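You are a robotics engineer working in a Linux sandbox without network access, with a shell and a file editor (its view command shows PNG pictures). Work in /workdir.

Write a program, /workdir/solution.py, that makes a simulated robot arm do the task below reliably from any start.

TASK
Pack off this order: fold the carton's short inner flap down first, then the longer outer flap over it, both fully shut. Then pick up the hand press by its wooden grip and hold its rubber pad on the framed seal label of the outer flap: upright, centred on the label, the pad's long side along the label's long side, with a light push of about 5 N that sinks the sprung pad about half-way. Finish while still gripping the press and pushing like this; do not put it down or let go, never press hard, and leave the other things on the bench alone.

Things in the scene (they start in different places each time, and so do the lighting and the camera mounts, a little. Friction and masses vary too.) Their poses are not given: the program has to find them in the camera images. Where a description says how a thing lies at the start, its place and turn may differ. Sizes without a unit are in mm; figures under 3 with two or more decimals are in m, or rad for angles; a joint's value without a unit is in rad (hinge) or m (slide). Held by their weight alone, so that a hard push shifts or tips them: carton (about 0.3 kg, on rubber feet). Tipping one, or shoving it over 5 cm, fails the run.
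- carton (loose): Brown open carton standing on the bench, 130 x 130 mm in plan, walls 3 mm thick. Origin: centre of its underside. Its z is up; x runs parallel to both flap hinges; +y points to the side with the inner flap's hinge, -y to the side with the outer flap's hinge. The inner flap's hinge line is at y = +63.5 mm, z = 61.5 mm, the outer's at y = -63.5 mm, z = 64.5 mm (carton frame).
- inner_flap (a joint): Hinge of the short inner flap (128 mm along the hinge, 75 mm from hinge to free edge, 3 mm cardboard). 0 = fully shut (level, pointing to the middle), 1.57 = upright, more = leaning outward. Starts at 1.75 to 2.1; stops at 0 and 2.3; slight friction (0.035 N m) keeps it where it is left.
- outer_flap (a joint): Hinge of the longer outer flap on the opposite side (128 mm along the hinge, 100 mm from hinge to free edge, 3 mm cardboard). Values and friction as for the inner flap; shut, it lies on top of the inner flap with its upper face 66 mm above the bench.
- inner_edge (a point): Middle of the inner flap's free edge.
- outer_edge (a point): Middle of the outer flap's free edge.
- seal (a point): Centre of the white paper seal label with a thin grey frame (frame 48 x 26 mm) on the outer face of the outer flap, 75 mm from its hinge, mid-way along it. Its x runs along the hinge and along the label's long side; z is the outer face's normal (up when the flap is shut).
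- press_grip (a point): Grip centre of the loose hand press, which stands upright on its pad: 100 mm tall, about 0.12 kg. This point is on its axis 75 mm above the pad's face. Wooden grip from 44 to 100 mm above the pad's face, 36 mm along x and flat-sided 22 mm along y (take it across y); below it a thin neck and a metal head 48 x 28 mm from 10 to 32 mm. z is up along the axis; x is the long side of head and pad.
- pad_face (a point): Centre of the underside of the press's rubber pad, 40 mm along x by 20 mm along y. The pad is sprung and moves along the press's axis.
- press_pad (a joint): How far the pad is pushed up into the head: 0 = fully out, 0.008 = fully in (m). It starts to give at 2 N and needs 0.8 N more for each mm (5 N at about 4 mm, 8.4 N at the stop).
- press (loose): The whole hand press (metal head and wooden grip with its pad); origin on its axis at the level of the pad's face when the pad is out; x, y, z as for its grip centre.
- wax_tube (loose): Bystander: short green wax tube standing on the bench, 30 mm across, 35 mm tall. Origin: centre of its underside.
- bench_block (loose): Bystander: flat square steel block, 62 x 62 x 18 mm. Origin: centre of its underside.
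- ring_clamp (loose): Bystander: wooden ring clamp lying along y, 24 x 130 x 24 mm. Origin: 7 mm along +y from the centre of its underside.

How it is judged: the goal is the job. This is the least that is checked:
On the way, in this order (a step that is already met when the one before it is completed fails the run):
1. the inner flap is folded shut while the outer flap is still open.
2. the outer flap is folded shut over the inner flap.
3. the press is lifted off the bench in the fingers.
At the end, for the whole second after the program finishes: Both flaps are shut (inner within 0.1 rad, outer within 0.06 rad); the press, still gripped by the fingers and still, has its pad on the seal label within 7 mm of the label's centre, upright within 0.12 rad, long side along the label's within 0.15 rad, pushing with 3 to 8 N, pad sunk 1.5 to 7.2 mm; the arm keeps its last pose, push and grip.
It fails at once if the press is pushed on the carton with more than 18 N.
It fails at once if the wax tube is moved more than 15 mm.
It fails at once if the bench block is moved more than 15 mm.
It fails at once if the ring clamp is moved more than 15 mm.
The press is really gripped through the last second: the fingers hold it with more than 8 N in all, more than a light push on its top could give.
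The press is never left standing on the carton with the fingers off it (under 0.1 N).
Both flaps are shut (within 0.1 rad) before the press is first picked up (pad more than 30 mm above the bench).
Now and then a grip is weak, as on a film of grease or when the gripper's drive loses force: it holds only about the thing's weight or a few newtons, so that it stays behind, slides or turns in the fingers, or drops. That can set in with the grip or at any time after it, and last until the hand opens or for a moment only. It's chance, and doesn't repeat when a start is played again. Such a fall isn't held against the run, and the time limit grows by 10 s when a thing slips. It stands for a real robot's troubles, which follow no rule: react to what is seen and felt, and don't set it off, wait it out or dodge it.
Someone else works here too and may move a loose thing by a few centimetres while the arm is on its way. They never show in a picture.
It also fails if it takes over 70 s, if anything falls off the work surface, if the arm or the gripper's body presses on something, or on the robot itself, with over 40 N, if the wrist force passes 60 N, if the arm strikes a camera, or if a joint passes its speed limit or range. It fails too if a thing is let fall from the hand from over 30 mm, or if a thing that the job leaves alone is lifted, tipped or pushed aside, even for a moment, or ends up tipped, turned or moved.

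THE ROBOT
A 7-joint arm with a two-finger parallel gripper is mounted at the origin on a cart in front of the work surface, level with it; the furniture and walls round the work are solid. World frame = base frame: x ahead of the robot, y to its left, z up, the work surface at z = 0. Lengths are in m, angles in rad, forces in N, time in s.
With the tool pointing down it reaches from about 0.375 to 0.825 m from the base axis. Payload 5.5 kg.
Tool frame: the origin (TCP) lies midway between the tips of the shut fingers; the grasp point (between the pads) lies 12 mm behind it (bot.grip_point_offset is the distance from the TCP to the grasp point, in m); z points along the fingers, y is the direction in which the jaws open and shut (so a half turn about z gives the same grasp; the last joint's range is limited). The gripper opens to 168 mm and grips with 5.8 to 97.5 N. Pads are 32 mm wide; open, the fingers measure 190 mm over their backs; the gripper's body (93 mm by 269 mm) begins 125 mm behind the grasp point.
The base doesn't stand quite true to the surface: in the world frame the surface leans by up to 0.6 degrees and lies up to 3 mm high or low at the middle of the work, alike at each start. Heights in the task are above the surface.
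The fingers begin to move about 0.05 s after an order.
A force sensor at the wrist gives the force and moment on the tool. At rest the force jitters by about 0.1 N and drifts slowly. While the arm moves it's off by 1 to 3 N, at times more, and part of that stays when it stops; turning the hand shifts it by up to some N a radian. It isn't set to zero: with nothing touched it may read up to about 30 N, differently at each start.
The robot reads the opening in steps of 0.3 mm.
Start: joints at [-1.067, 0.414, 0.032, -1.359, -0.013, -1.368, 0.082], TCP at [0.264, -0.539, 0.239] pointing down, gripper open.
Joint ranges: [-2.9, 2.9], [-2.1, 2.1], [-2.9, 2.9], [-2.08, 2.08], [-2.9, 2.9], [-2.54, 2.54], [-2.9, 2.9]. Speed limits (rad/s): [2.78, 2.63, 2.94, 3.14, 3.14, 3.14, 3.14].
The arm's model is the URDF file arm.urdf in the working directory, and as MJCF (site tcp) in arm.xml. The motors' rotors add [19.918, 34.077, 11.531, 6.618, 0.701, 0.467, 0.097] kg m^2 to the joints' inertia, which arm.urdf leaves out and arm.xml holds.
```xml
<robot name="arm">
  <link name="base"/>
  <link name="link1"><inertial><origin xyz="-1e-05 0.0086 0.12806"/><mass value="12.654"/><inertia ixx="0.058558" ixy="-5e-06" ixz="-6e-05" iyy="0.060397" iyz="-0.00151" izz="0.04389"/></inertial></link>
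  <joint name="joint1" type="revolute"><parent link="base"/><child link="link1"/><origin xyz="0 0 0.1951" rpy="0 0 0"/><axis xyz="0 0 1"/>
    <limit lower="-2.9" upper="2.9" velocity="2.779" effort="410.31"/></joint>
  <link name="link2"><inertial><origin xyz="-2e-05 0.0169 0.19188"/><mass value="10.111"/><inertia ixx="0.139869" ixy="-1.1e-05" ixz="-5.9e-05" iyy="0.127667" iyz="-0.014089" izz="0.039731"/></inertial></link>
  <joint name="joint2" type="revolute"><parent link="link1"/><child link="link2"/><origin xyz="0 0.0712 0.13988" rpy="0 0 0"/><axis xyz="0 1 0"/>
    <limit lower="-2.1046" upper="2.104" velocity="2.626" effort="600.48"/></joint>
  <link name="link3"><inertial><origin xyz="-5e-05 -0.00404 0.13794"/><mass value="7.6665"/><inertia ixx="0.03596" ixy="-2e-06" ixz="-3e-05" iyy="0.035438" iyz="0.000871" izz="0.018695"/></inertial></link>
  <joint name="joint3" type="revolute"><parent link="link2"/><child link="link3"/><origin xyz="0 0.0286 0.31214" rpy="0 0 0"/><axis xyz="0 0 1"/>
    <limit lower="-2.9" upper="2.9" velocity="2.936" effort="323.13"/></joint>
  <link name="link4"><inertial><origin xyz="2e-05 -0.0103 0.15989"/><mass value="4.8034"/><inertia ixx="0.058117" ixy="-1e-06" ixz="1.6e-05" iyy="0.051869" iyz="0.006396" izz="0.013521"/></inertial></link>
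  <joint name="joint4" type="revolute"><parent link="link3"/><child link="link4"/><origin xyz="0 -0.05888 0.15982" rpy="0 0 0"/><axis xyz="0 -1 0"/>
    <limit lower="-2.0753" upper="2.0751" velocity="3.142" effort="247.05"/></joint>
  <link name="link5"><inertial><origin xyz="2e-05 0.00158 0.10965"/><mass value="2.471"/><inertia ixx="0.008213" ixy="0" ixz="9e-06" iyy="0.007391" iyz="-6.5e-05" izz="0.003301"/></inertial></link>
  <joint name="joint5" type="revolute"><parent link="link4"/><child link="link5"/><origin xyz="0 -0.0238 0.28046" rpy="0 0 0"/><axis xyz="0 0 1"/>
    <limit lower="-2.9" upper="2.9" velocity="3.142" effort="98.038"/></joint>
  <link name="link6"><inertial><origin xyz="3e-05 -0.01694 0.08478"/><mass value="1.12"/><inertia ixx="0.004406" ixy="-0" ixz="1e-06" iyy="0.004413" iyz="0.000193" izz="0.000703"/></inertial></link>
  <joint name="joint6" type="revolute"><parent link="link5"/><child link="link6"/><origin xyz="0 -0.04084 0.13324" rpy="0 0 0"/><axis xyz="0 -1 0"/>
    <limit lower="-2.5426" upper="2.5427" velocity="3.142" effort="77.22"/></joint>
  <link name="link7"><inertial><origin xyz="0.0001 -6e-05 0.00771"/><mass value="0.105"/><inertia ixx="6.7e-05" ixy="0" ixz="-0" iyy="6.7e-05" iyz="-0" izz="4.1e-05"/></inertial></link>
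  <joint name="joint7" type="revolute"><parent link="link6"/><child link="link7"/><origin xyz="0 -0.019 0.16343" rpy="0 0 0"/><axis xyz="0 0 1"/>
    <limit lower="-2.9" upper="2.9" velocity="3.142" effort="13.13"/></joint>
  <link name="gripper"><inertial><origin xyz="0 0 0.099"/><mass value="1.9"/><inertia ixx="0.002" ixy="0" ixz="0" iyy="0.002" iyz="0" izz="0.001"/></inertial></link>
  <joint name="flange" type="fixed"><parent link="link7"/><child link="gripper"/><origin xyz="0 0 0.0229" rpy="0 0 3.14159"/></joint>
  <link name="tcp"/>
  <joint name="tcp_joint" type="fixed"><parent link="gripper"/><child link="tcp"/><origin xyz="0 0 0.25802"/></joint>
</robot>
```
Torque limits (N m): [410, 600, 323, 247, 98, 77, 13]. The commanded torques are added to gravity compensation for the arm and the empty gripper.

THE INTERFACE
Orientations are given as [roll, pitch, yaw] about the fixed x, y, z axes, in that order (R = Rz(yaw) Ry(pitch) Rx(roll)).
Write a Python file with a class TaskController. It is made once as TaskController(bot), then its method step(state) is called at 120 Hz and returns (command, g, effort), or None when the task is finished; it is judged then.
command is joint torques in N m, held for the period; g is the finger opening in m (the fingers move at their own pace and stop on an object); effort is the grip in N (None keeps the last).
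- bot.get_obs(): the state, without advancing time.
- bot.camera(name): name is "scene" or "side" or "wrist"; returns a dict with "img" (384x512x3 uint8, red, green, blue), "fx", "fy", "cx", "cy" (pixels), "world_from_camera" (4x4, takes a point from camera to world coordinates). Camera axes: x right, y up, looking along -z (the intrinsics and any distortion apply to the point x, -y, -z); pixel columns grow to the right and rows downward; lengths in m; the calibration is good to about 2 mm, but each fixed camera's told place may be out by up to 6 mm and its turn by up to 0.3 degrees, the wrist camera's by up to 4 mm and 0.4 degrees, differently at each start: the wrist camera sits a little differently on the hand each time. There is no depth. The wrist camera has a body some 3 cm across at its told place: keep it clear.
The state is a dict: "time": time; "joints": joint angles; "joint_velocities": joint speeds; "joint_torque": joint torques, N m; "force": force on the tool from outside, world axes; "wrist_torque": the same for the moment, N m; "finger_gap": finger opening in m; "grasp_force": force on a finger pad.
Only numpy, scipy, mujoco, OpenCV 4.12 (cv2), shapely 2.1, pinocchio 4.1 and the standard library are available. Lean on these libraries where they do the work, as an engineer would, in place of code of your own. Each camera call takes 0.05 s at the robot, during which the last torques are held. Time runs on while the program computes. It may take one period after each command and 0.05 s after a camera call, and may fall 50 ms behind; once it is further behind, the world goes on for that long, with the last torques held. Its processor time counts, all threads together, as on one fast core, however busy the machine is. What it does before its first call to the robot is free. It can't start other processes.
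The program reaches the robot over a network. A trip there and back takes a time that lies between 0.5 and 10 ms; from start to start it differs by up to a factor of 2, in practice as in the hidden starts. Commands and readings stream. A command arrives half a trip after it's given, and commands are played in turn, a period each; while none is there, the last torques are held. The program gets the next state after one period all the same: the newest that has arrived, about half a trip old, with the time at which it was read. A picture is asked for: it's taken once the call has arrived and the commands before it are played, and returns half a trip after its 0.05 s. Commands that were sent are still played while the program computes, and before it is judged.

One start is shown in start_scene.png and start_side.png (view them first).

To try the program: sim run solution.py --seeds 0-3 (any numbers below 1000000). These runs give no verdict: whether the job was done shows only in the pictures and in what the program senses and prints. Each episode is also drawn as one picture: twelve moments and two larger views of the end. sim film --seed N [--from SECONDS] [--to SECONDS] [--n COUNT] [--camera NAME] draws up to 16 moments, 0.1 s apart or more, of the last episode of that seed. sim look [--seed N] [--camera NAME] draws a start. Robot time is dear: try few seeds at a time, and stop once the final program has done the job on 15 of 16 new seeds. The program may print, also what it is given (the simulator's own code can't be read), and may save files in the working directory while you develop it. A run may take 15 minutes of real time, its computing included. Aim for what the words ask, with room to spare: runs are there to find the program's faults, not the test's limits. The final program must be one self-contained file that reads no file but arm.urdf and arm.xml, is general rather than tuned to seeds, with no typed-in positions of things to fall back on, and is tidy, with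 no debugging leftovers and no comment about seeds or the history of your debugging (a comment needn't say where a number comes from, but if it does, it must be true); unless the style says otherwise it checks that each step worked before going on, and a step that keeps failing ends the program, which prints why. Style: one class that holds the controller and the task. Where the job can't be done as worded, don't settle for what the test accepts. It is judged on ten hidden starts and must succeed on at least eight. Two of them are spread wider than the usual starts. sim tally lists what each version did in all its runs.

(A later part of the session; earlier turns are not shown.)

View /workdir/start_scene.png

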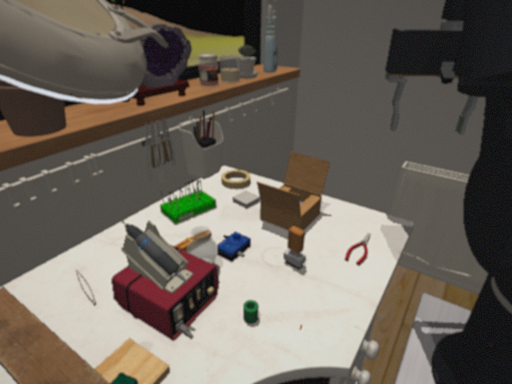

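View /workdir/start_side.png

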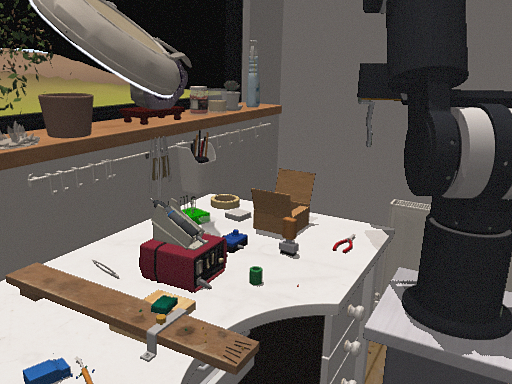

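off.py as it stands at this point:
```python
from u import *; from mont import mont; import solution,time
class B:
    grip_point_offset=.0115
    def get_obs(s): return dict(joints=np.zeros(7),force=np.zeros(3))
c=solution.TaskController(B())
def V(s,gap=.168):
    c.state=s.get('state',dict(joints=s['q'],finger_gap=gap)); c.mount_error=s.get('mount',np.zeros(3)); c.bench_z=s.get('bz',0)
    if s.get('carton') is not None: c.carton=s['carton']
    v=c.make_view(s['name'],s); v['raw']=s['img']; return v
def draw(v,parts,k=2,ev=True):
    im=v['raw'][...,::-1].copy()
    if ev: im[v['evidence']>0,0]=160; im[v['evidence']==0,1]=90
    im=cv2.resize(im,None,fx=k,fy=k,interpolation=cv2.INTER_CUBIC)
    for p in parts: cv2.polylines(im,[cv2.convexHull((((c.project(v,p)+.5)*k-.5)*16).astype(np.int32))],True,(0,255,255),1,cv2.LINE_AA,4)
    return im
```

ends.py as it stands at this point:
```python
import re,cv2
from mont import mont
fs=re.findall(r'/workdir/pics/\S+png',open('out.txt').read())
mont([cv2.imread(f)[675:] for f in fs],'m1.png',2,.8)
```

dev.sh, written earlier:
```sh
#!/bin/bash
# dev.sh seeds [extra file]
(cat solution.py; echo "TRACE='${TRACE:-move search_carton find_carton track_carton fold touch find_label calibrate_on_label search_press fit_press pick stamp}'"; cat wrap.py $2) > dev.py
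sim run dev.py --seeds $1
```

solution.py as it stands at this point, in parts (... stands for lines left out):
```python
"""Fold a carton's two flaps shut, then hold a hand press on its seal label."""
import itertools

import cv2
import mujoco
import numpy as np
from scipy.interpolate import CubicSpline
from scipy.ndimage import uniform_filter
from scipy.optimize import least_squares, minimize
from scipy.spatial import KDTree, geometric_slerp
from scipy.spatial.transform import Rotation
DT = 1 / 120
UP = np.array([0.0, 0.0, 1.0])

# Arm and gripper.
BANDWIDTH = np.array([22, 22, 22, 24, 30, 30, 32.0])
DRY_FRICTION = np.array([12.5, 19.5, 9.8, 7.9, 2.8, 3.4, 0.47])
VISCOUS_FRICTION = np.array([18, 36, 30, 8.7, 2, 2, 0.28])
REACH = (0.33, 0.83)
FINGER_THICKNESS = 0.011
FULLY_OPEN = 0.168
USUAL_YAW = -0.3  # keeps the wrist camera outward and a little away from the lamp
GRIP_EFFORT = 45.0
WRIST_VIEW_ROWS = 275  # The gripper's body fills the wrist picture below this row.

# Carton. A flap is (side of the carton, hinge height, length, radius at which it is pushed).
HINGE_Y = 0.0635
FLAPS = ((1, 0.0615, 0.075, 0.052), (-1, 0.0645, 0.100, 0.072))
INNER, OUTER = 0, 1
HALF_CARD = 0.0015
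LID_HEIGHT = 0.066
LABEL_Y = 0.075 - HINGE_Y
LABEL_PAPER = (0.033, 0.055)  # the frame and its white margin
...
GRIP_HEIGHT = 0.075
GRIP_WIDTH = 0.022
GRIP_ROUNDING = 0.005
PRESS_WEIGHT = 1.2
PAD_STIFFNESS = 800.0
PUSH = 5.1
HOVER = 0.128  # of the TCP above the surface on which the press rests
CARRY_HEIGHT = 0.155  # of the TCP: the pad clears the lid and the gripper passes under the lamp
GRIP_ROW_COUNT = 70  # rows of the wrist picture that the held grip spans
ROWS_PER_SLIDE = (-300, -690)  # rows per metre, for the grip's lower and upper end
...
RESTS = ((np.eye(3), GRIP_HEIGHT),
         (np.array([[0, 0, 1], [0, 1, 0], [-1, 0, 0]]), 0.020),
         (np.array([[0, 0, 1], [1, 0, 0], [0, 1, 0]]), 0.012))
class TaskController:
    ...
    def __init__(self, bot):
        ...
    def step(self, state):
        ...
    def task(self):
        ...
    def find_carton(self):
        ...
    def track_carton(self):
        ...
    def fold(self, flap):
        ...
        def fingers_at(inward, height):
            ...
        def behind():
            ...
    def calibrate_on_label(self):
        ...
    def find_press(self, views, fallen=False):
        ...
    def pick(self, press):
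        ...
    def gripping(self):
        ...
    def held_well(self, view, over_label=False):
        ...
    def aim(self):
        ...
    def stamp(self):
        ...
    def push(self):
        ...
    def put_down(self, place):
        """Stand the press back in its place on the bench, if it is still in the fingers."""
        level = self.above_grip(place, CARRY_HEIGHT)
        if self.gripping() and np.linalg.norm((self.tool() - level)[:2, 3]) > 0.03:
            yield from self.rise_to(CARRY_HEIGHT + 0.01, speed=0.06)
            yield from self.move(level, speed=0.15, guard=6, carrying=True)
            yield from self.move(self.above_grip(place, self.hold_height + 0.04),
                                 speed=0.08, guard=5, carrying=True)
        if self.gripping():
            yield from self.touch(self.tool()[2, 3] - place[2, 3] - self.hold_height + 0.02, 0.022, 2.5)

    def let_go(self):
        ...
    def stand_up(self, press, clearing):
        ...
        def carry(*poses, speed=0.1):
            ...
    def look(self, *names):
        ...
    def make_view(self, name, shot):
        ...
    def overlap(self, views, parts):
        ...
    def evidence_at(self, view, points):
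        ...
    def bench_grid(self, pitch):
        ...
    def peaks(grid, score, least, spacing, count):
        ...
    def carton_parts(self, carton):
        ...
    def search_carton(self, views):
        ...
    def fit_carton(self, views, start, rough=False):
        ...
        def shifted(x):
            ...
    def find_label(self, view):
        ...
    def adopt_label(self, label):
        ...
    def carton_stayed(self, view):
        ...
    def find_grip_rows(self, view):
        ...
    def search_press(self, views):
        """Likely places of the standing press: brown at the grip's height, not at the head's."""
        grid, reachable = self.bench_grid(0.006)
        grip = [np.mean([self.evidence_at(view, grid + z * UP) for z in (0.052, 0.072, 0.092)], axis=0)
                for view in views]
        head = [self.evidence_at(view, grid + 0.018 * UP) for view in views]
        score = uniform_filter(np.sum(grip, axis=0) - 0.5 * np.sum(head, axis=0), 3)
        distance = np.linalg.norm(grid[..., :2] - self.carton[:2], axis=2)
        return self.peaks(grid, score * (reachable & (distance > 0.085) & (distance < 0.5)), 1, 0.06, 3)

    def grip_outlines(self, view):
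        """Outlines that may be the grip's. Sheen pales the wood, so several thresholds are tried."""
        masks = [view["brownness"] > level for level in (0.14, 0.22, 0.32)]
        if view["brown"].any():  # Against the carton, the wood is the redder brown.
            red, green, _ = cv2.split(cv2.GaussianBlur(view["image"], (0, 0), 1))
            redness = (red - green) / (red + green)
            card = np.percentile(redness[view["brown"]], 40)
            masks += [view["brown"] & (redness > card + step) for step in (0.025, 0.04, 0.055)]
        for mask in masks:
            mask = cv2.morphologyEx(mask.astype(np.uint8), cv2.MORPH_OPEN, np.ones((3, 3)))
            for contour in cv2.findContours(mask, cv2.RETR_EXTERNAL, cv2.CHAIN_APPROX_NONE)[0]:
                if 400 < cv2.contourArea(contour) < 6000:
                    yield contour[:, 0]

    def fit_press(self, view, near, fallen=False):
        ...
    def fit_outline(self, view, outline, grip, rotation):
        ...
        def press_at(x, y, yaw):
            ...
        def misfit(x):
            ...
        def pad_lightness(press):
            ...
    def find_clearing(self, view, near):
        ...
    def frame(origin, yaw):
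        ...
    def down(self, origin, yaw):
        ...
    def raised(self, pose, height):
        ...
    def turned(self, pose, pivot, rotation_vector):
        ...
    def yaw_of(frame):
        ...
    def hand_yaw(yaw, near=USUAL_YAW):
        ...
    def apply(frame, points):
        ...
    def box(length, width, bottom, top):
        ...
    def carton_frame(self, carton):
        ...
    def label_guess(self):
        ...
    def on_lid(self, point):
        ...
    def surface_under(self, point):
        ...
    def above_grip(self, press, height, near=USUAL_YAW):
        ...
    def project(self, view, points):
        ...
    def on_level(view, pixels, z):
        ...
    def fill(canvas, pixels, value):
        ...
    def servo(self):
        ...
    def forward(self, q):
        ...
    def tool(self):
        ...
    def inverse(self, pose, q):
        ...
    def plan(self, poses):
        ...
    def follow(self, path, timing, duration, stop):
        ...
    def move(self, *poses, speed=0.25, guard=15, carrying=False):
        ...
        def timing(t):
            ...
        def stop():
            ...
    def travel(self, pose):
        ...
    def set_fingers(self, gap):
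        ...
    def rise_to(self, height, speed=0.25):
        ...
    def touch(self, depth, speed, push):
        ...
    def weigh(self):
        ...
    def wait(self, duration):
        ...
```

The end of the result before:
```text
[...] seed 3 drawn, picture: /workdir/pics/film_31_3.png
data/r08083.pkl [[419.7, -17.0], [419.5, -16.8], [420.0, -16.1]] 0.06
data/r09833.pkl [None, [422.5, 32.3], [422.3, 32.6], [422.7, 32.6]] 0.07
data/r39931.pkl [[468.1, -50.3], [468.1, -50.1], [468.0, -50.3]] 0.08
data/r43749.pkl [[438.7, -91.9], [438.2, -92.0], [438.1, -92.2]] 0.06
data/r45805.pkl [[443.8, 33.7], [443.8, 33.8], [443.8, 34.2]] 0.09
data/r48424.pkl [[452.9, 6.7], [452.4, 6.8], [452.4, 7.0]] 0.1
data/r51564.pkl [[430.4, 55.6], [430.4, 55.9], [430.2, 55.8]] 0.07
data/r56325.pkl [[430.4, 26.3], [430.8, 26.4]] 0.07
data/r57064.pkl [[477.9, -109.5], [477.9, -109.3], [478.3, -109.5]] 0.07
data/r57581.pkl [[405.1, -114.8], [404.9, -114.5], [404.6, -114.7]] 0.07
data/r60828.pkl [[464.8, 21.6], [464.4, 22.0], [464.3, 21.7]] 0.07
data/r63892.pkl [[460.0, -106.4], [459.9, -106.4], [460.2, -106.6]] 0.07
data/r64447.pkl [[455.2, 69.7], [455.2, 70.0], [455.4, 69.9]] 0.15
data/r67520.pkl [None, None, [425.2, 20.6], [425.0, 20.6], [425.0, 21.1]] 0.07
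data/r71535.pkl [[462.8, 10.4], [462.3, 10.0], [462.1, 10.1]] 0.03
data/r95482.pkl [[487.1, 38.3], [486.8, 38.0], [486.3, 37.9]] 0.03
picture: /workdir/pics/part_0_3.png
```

```bash
cd /workdir; cat > srch.py <<'E'
from off import *;import glob
pk=c.peaks
def p2(g,sc,l,sp,n):
    o=pk(g,sc,l,sp,n);print([(x[:2].round(3).tolist(),round(float(sc[(g==x).all(2)][0]),1)) for x in o]);return o
c.peaks=p2
for f in sorted(glob.glob('data/r*')):
    log,sh=pickle.load(open(f,'rb'))
    i=[i for i,s in enumerate(sh) if s['name']=='scene' and s['t']>14][0]
    g=[l for l in log if l['grasp_force']>20][0]
    print(f,fk(g['joints'])[:2,3].round(3),end=' ')
    c.search_press([V(s) for s in sh[i-2:i+2]])
E
python3 srch.py
```

View /workdir/pics/part_0_3.png

```text
data/r08083.pkl [ 0.42  -0.017] [([0.416, -0.026], 3.0), ([0.434, -0.242], 3.0), ([0.452, -0.176], 2.6)]
data/r09833.pkl [0.422 0.033] [([0.362, -0.176], 3.7), ([0.416, 0.022], 3.5), ([0.386, -0.11], 3.0)]
data/r39931.pkl [ 0.468 -0.05 ] [([0.47, -0.062], 4.4), ([0.488, -0.206], 3.8), ([0.578, -0.134], 2.9)]
data/r43749.pkl [ 0.438 -0.092] [([0.44, -0.098], 4.5), ([0.506, -0.158], 3.0), ([0.566, -0.152], 2.0)]
data/r45805.pkl [0.444 0.034] [([0.452, 0.022], 3.3), ([0.47, -0.164], 3.0), ([0.74, -0.236], 2.5)]
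data/r48424.pkl [0.453 0.007] [([0.458, 0.01], 4.3), ([0.434, -0.104], 3.7), ([0.53, -0.05], 2.5)]
data/r51564.pkl [0.431 0.056] [([0.434, 0.058], 4.2), ([0.416, -0.026], 2.9), ([0.38, -0.074], 1.9)]
data/r56325.pkl [0.431 0.026] [([0.428, 0.022], 4.0), ([0.416, -0.158], 3.5), ([0.434, -0.098], 3.0)]
data/r57064.pkl [ 0.478 -0.109] [([0.482, -0.11], 4.3), ([0.536, -0.146], 2.6), ([0.47, -0.182], 2.5)]
data/r57581.pkl [ 0.405 -0.114] [([0.41, -0.164], 3.1), ([0.404, -0.104], 2.9), ([0.494, -0.104], 2.8)]
data/r60828.pkl [0.465 0.022] [([0.476, 0.046], 3.0), ([0.41, -0.242], 2.6), ([0.506, -0.158], 2.2)]
data/r63892.pkl [ 0.46  -0.106] [([0.458, -0.11], 4.4), ([0.458, -0.212], 2.7), ([0.386, -0.218], 2.4)]
data/r64447.pkl [0.455 0.07 ] [([0.458, 0.064], 4.2), ([0.416, -0.038], 3.0), ([0.698, -0.188], 1.8)]
data/r67520.pkl [0.425 0.021] [([0.338, -0.23], 3.5), ([0.362, -0.17], 3.0), ([0.428, 0.016], 3.0)]
data/r71535.pkl [0.462 0.01 ] [([0.464, 0.016], 3.0), ([0.59, -0.164], 3.0), ([0.512, -0.218], 2.9)]
data/r95482.pkl [0.487 0.038] [([0.482, 0.04], 2.9), ([0.41, -0.176], 2.8), ([0.434, -0.11], 2.3)]
```

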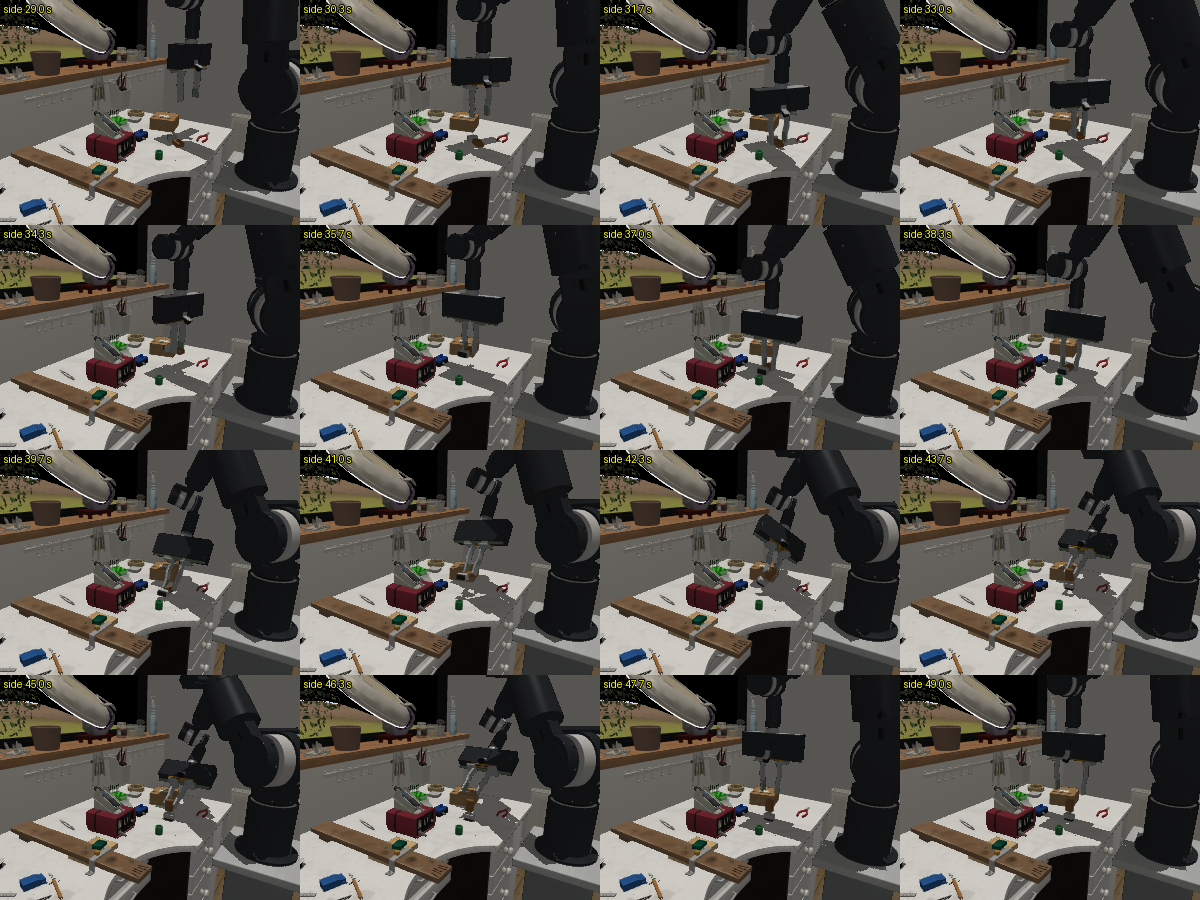

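```bash
cd /workdir; python3 - <<'E'
s=open('solution.py').read()
def B(a,b,t):
    global s
    i=s.index(a); s=s[:i]+t+s[s.index(b,i):]
B("        grip = [np.mean([self.evidence_at","    def grip_outlines",'''        carton = self.apply(self.carton_frame(self.carton), self.box(0.145, 0.145, -0.005, 0.072))
        score = 0
        for view in views:
            rest = dict(view, evidence=view["evidence"].copy())
            self.fill(rest["evidence"], self.project(view, carton), 0)
            score += np.mean([self.evidence_at(rest, grid + z * UP) for z in (0.052, 0.072, 0.092)], axis=0)
            score -= np.maximum(self.evidence_at(view, grid + 0.018 * UP), 0)
        distance = np.linalg.norm(grid[..., :2] - self.carton[:2], axis=2)
        possible = reachable & (distance > 0.085) & (distance < 0.5)
        return self.peaks(grid, np.where(possible, uniform_filter(score, 3), -1), -0.1, 0.06, 4)

''')
open('solution.py','w').write(s)
E
python3 srch.py
```

```text
data/r08083.pkl [ 0.42  -0.017] [([0.416, -0.026], 1.7), ([0.674, -0.44], 0.2), ([0.44, -0.212], 0.0), ([0.398, 0.034], -0.1)]
data/r09833.pkl [0.422 0.033] [([0.422, 0.04], 1.9), ([0.728, -0.23], 0.4), ([0.368, -0.14], 0.0), ([0.62, -0.41], -0.0)]
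data/r39931.pkl [ 0.468 -0.05 ] [([0.47, -0.062], 1.6), ([0.476, -0.206], 0.0)]
data/r43749.pkl [ 0.438 -0.092] [([0.44, -0.098], 1.5), ([0.452, -0.2], 0.0), ([0.602, -0.56], 0.0)]
data/r45805.pkl [0.444 0.034] [([0.44, 0.034], 1.7), ([0.752, -0.242], 1.0), ([0.656, -0.422], 0.5), ([0.416, -0.188], 0.0)]
data/r48424.pkl [0.453 0.007] [([0.458, 0.01], 1.4), ([0.5, 0.34], 0.1), ([0.56, -0.404], 0.1), ([0.422, -0.104], 0.0)]
data/r51564.pkl [0.431 0.056] [([0.434, 0.058], 1.7), ([0.5, 0.334], 0.2), ([0.5, -0.422], 0.0), ([0.524, -0.488], 0.0)]
data/r56325.pkl [0.431 0.026] [([0.428, 0.022], 1.9), ([0.416, -0.122], 0.0), ([0.566, -0.488], 0.0), ([0.59, -0.548], 0.0)]
data/r57064.pkl [ 0.478 -0.109] [([0.482, -0.11], 1.1)]
data/r57581.pkl [ 0.405 -0.114] [([0.404, -0.11], 0.3), ([0.68, -0.386], 0.0), ([0.548, -0.5], -0.0)]
data/r60828.pkl [0.465 0.022] [([0.476, 0.046], 2.0), ([0.632, -0.434], 0.7), ([0.542, -0.59], 0.0)]
data/r63892.pkl [ 0.46  -0.106] [([0.464, -0.11], 2.7), ([0.602, -0.464], 0.0)]
data/r64447.pkl [0.455 0.07 ] [([0.458, 0.064], 2.7), ([0.746, -0.236], 0.7), ([0.506, 0.34], 0.5), ([0.698, -0.188], 0.3)]
data/r67520.pkl [0.425 0.021] [([0.428, 0.016], 2.0), ([0.572, -0.434], 0.3), ([0.338, -0.194], 0.0), ([0.59, -0.494], 0.0)]
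data/r71535.pkl [0.462 0.01 ] [([0.464, 0.022], 1.8), ([0.5, -0.218], 0.0)]
data/r95482.pkl [0.487 0.038] [([0.482, 0.04], 1.9), ([0.512, -0.416], 0.0), ([0.422, -0.152], 0.0)]
```

```bash
cd /workdir; python3 - <<'E'
s=open('solution.py').read()
def R(a,b):
    global s
    assert s.count(a)>=1,a
    s=s.replace(a,b)
R('''            rest = dict(view, evidence=view["evidence"].copy())
            self.fill(rest["evidence"], self.project(view, carton), 0)
''','''            rest = dict(view, evidence=view["evidence"].copy())
            self.fill(rest["evidence"], self.project(view, carton), 0.25)  # Brown says little there.
''')
R("(distance < 0.5)","(distance < 0.5) & (grid[..., 1] < LAMP_Y)")
R("-1), -0.1, 0.06, 4)","0), 0, 0.08, 5)")
R("FINGER_THICKNESS = 0.011\n","LAMP_Y = 0.16  # To the left of this, the bench lamp hangs in the wrist's way.\nFINGER_THICKNESS = 0.011\n")
open('solution.py','w').write(s)
E
python3 srch.py | cut -c1-150; awk 'length>112' solution.py; TRACE="move find_carton find_press" ./dev.sh 16-19 | tee out.txt
```

```text
data/r08083.pkl [ 0.42  -0.017] [([0.416, -0.026], 1.8), ([0.44, -0.212], 0.5), ([0.674, -0.44], 0.2)]
data/r09833.pkl [0.422 0.033] [([0.422, 0.04], 1.9), ([0.368, -0.14], 0.5), ([0.728, -0.23], 0.4), ([0.35, -0.218], 0.3)]
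data/r39931.pkl [ 0.468 -0.05 ] [([0.47, -0.062], 1.9), ([0.476, -0.206], 0.5)]
data/r43749.pkl [ 0.438 -0.092] [([0.44, -0.098], 1.9), ([0.452, -0.2], 0.5)]
data/r45805.pkl [0.444 0.034] [([0.44, 0.034], 1.8), ([0.752, -0.242], 1.0), ([0.656, -0.422], 0.5), ([0.416, -0.188], 0.5)]
data/r48424.pkl [0.453 0.007] [([0.458, 0.01], 1.8), ([0.422, -0.104], 0.5), ([0.56, -0.404], 0.1)]
data/r51564.pkl [0.431 0.056] [([0.434, 0.058], 1.9), ([0.368, -0.074], 0.4)]
data/r56325.pkl [0.431 0.026] [([0.428, 0.022], 2.0), ([0.416, -0.122], 0.5)]
data/r57064.pkl [ 0.478 -0.109] [([0.482, -0.11], 1.6), ([0.464, -0.212], 0.1)]
data/r57581.pkl [ 0.405 -0.114] [([0.404, -0.11], 0.7), ([0.41, -0.212], 0.3)]
data/r60828.pkl [0.465 0.022] [([0.476, 0.046], 2.0), ([0.632, -0.434], 0.7), ([0.41, -0.248], 0.4)]
data/r63892.pkl [ 0.46  -0.106] [([0.464, -0.11], 2.7), ([0.374, -0.278], 0.4), ([0.602, -0.464], 0.0)]
data/r64447.pkl [0.455 0.07 ] [([0.458, 0.064], 2.7), ([0.746, -0.236], 0.7), ([0.5, -0.41], 0.0)]
data/r67520.pkl [0.425 0.021] [([0.428, 0.016], 2.0), ([0.362, -0.182], 0.5), ([0.572, -0.434], 0.3), ([0.326, -0.272], 0.1)]
data/r71535.pkl [0.462 0.01 ] [([0.464, 0.022], 1.8), ([0.512, -0.212], 0.5)]
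data/r95482.pkl [0.487 0.038] [([0.482, 0.04], 1.9), ([0.422, -0.152], 0.5), ([0.404, -0.23], 0.1), ([0.512, -0.416], 0.0)]
        return np.array([first + 3 - cover[first - 2:first + 3].sum(), last - 2 + cover[last - 2:last + 3].sum()])
        return np.array(list(itertools.product((-length / 2, length / 2), (-width / 2, width / 2), (bottom, top))))
seed 16: ran (32.17 s, 0.33 s of it while the program computed)
  peaks (forces smoothed over 0.04 s; joint_speed as a share of its limit): {'wrist_N': 7.04, 'joint_speed': 0.66}; upsets: ['press was moved 20 mm at 4.0 s']
  printed:
    2.4 find_carton - [ 0.5081 -0.278  -0.0513  1.9306  1.9616]
    19.8 find_press [ 0.4601  0.0794 -0.0001] rpy [ 0.    0.   -0.72] 
    The pad pushes with 5.0 N.
    Done: the press is held on the label.
    data/r60454.pkl
seed 17: ran (31.46 s, 0.21 s of it while the program computed)
  peaks (forces smoothed over 0.04 s; joint_speed as a share of its limit): {'wrist_N': 6.88, 'joint_speed': 0.66}
  printed:
    2.4 find_carton - [ 0.5465 -0.3348 -0.0546  1.9172  2.102 ]
    19.7 find_press [ 0.4359 -0.0609  0.    ] rpy [0.     0.     1.4967] 
    The pad pushes with 5.2 N.
    Done: the press is held on the label.
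    data/r76232.pkl
seed 18: ran (30.86 s, 0.43 s of it while the program computed)
  peaks (forces smoothed over 0.04 s; joint_speed as a share of its limit): {'wrist_N': 7.53, 'joint_speed': 0.66}; upsets: ['press was moved 35 mm at 4.1 s']
  printed:
    2.5 find_carton - [ 0.5007 -0.2405 -0.2708  2.1649  1.9404]
    19.1 find_press [ 0.4755  0.0369 -0.    ] rpy [0.    0.    0.262] 
    The pad pushes with 5.2 N.
    Done: the press is held on the label.
    data/r61560.pkl
seed 19: ran (29.67 s, 0.39 s of it while the program computed)
  peaks (forces smoothed over 0.04 s; joint_speed as a share of its limit): {'wrist_N': 5.8, 'joint_speed': 0.66}
  printed:
    2.9 find_carton - [ 0.6013 -0.187  -0.2929  1.8892  1.9423]
    19.1 find_press [ 0.4866 -0.1058  0.0006] rpy [0.     0.     0.3633] 
    The pad pushes with 5.2 N.
    Done: the press is held on the label.
    data/r39294.pkl
seed 16 drawn, picture: /workdir/pics/film_35_16.png
seed 17 drawn, picture: /workdir/pics/film_35_17.png
seed 18 drawn, picture: /workdir/pics/film_35_18.png
seed 19 drawn, picture: /workdir/pics/film_35_19.png
4 run
```

```bash
cd /workdir; python3 - <<'E'
s=open('solution.py').read()
def R(a,b):
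    global s
    assert s.count(a)>=1,a
    s=s.replace(a,b)
R("CARRY_HEIGHT + 0.01,","CARRY_HEIGHT + 0.02,")
R("first + 3].sum(), last","first + 3].sum(),\n                         last")
R("        return np.array(list(itertools.product((-length / 2, length / 2), (-width / 2, width / 2), (bottom, top))))",
"        return np.array([(x * length, y * width, z)\n                         for x in (-0.5, 0.5) for y in (-0.5, 0.5) for z in (bottom, top)])")
R("import itertools\n\n","")
open('solution.py','w').write(s)
E
cat > t_lid.py <<'E'
def _tamper(s,r):
    if not hasattr(s,'td'):
        if s.gap==0 and s.state['grasp_force']>30 and s.on_lid(s.tool()[:3,3]) and s.tool()[2,3]<.130:
            s.td=True;print('FORCED RELEASE ON LID',s.state['time'])
    elif s.td:
        s.td=s.tool()[2,3]<.167
        return r[0],.0235,r[2]
    return r
TaskController.tamper=_tamper
E
TRACE="move put_down find_press stand_up" ./dev.sh 4-5 t_lid.py | tee out.txt
python3 -c "
from off import *;import glob
rng=np.random.default_rng(0)
for f in sorted(glob.glob('data/r*'))[:12]:
    log,sh=pickle.load(open(f,'rb'));o=[]
    for grp in (sh[5:8],sh[8:11],sh[-1:]):
        vs=[V(s) for s in grp];k=c.fit_carton(vs,c.carton);e=[]
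        for a in rng.uniform(0,6.3,4): e.append(np.linalg.norm((c.fit_carton(vs,k+[.04*np.cos(a),.04*np.sin(a),.15,0,0])-k)[:3]*[1,1,.08]))
        o.append(round(1e3*max(e),1))
    print(f,np.array(o),'final drift',round(1e3*np.linalg.norm((k-c.carton)[:3]*[1,1,.06]),1))
"
```

```text
seed 4: ran (43.7 s, 0.4 s of it while the program computed)
  peaks (forces smoothed over 0.04 s; joint_speed as a share of its limit): {'wrist_N': 6.31, 'joint_speed': 0.66}
  printed:
    19.5 find_press [ 0.4198 -0.0167 -0.    ] rpy [0.     0.     0.9717] 
    FORCED RELEASE ON LID 28.7667
    The push does not hold.
    31.4 move False 
    31.4 move False 
    31.4 put_down - 
    34.0 find_press [ 0.5288 -0.2939  0.066 ] rpy [ 0.      0.     -0.2898] 
    The pad pushes with 5.3 N.
    Done: the press is held on the label.
    data/r08083.pkl
seed 5: ran (42.4 s, 0.69 s of it while the program computed)
  peaks (forces smoothed over 0.04 s; joint_speed as a share of its limit): {'wrist_N': 8.52, 'joint_speed': 0.66}
  printed:
    18.7 find_press [ 0.4552  0.0701 -0.0001] rpy [0.     0.     0.5269] 
    FORCED RELEASE ON LID 27.125
    The push does not hold.
    29.9 move False 
    29.9 move False 
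    29.9 put_down - 
    32.5 find_press [ 0.4477 -0.1368  0.0659] rpy [0.     0.     0.2406] 
    The pad pushes with 5.4 N.
    Done: the press is held on the label.
    data/r64447.pkl
seed 4 drawn, picture: /workdir/pics/film_37_4.png
seed 5 drawn, picture: /workdir/pics/film_37_5.png
2 run
data/r08083.pkl [8.7 3.1 0.5] final drift 1.6
data/r09833.pkl [2.4 1.8 0.4] final drift 1.4
data/r39294.pkl [3.7 1.5 0.5] final drift 0.5
data/r39931.pkl [3.  3.2 0.3] final drift 1.3
data/r43749.pkl [5.4 7.2 0.5] final drift 0.5
data/r45805.pkl [8.1 5.3 0.9] final drift 0.5
data/r48424.pkl [3.9 5.1 0.5] final drift 0.5
data/r51564.pkl [3.6 4.4 0.4] final drift 1.5
data/r56325.pkl [0.7 2.8 0.6] final drift 0.9
data/r57064.pkl [1.6 1.2 1. ] final drift 1.3
data/r57581.pkl [6.  0.8 0.6] final drift 0.8
data/r60454.pkl [3.4 2.8 0.6] final drift 1.2
```

```bash
cd /workdir; grep -nE "dbg|seed|pickle|itertools|tare" solution.py; md5sum solution.py; sim tally | tail -4; sim run solution.py --seeds 100-107 | tee out.txt | grep -v drawn; cp out.txt outA.txt; python3 ends.py
```

View /workdir/m1.png

```text
4952ae33f7ce96ba8946c45f465d3714  solution.py
version 8, dev.py: 4 runs, on seeds 0-3; peak wrist force 15 N, highest fall 62 mm, largest shift of a thing to be left alone 0 mm
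version 9, dev.py: 4 runs, on seeds 16-19; peak wrist force 8 N, highest fall 0 mm, largest shift of a thing to be left alone 0 mm
version 10, dev.py: 2 runs, on seeds 4-5; peak wrist force 8 N, highest fall 0 mm, largest shift of a thing to be left alone 0 mm
The program as it stands hasn't run.
seed 100: ran (30.67 s, 0.3 s of it while the program computed)
  peaks (forces smoothed over 0.04 s; joint_speed as a share of its limit): {'wrist_N': 7.28, 'joint_speed': 0.66}
  printed:
    The pad pushes with 5.2 N.
    Done: the press is held on the label.
seed 101: ran (30.91 s, 0.33 s of it while the program computed)
  peaks (forces smoothed over 0.04 s; joint_speed as a share of its limit): {'wrist_N': 6.93, 'joint_speed': 0.66}
  printed:
    The pad pushes with 5.2 N.
    Done: the press is held on the label.
seed 102: ran (29.2 s, 0.28 s of it while the program computed)
  peaks (forces smoothed over 0.04 s; joint_speed as a share of its limit): {'wrist_N': 6.74, 'joint_speed': 0.66}; upsets: ['press was moved 26 mm at 3.4 s']
  printed:
    The pad pushes with 5.4 N.
    Done: the press is held on the label.
seed 103: ran (30.72 s, 0.23 s of it while the program computed)
  peaks (forces smoothed over 0.04 s; joint_speed as a share of its limit): {'wrist_N': 7.28, 'joint_speed': 0.66}; upsets: ['press was moved 18 mm at 3.2 s']
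  printed:
    The pad pushes with 5.2 N.
    Done: the press is held on the label.
seed 104: ran (30.56 s, 0.25 s of it while the program computed)
  peaks (forces smoothed over 0.04 s; joint_speed as a share of its limit): {'wrist_N': 7.49, 'joint_speed': 0.66}
  printed:
    The pad pushes with 5.3 N.
    Done: the press is held on the label.
seed 105: ran (30.61 s, 0.24 s of it while the program computed)
  peaks (forces smoothed over 0.04 s; joint_speed as a share of its limit): {'wrist_N': 6.42, 'joint_speed': 0.66}; upsets: ['press was moved 29 mm at 3.7 s']
  printed:
    The pad pushes with 5.4 N.
    Done: the press is held on the label.
seed 106: stopped at 70.00 s: out of time (70.0 s, 0.43 s of it while the program computed)
  peaks (forces smoothed over 0.04 s; joint_speed as a share of its limit): {'wrist_N': 5.48, 'joint_speed': 0.66}
  printed:
    The press has shifted in the fingers.
    The press has shifted in the fingers.
    The press has shifted in the fingers.
seed 107: ran (31.5 s, 0.23 s of it while the program computed)
  peaks (forces smoothed over 0.04 s; joint_speed as a share of its limit): {'wrist_N': 5.98, 'joint_speed': 0.66}
  printed:
    The pad pushes with 5.3 N.
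    Done: the press is held on the label.
8 run
```

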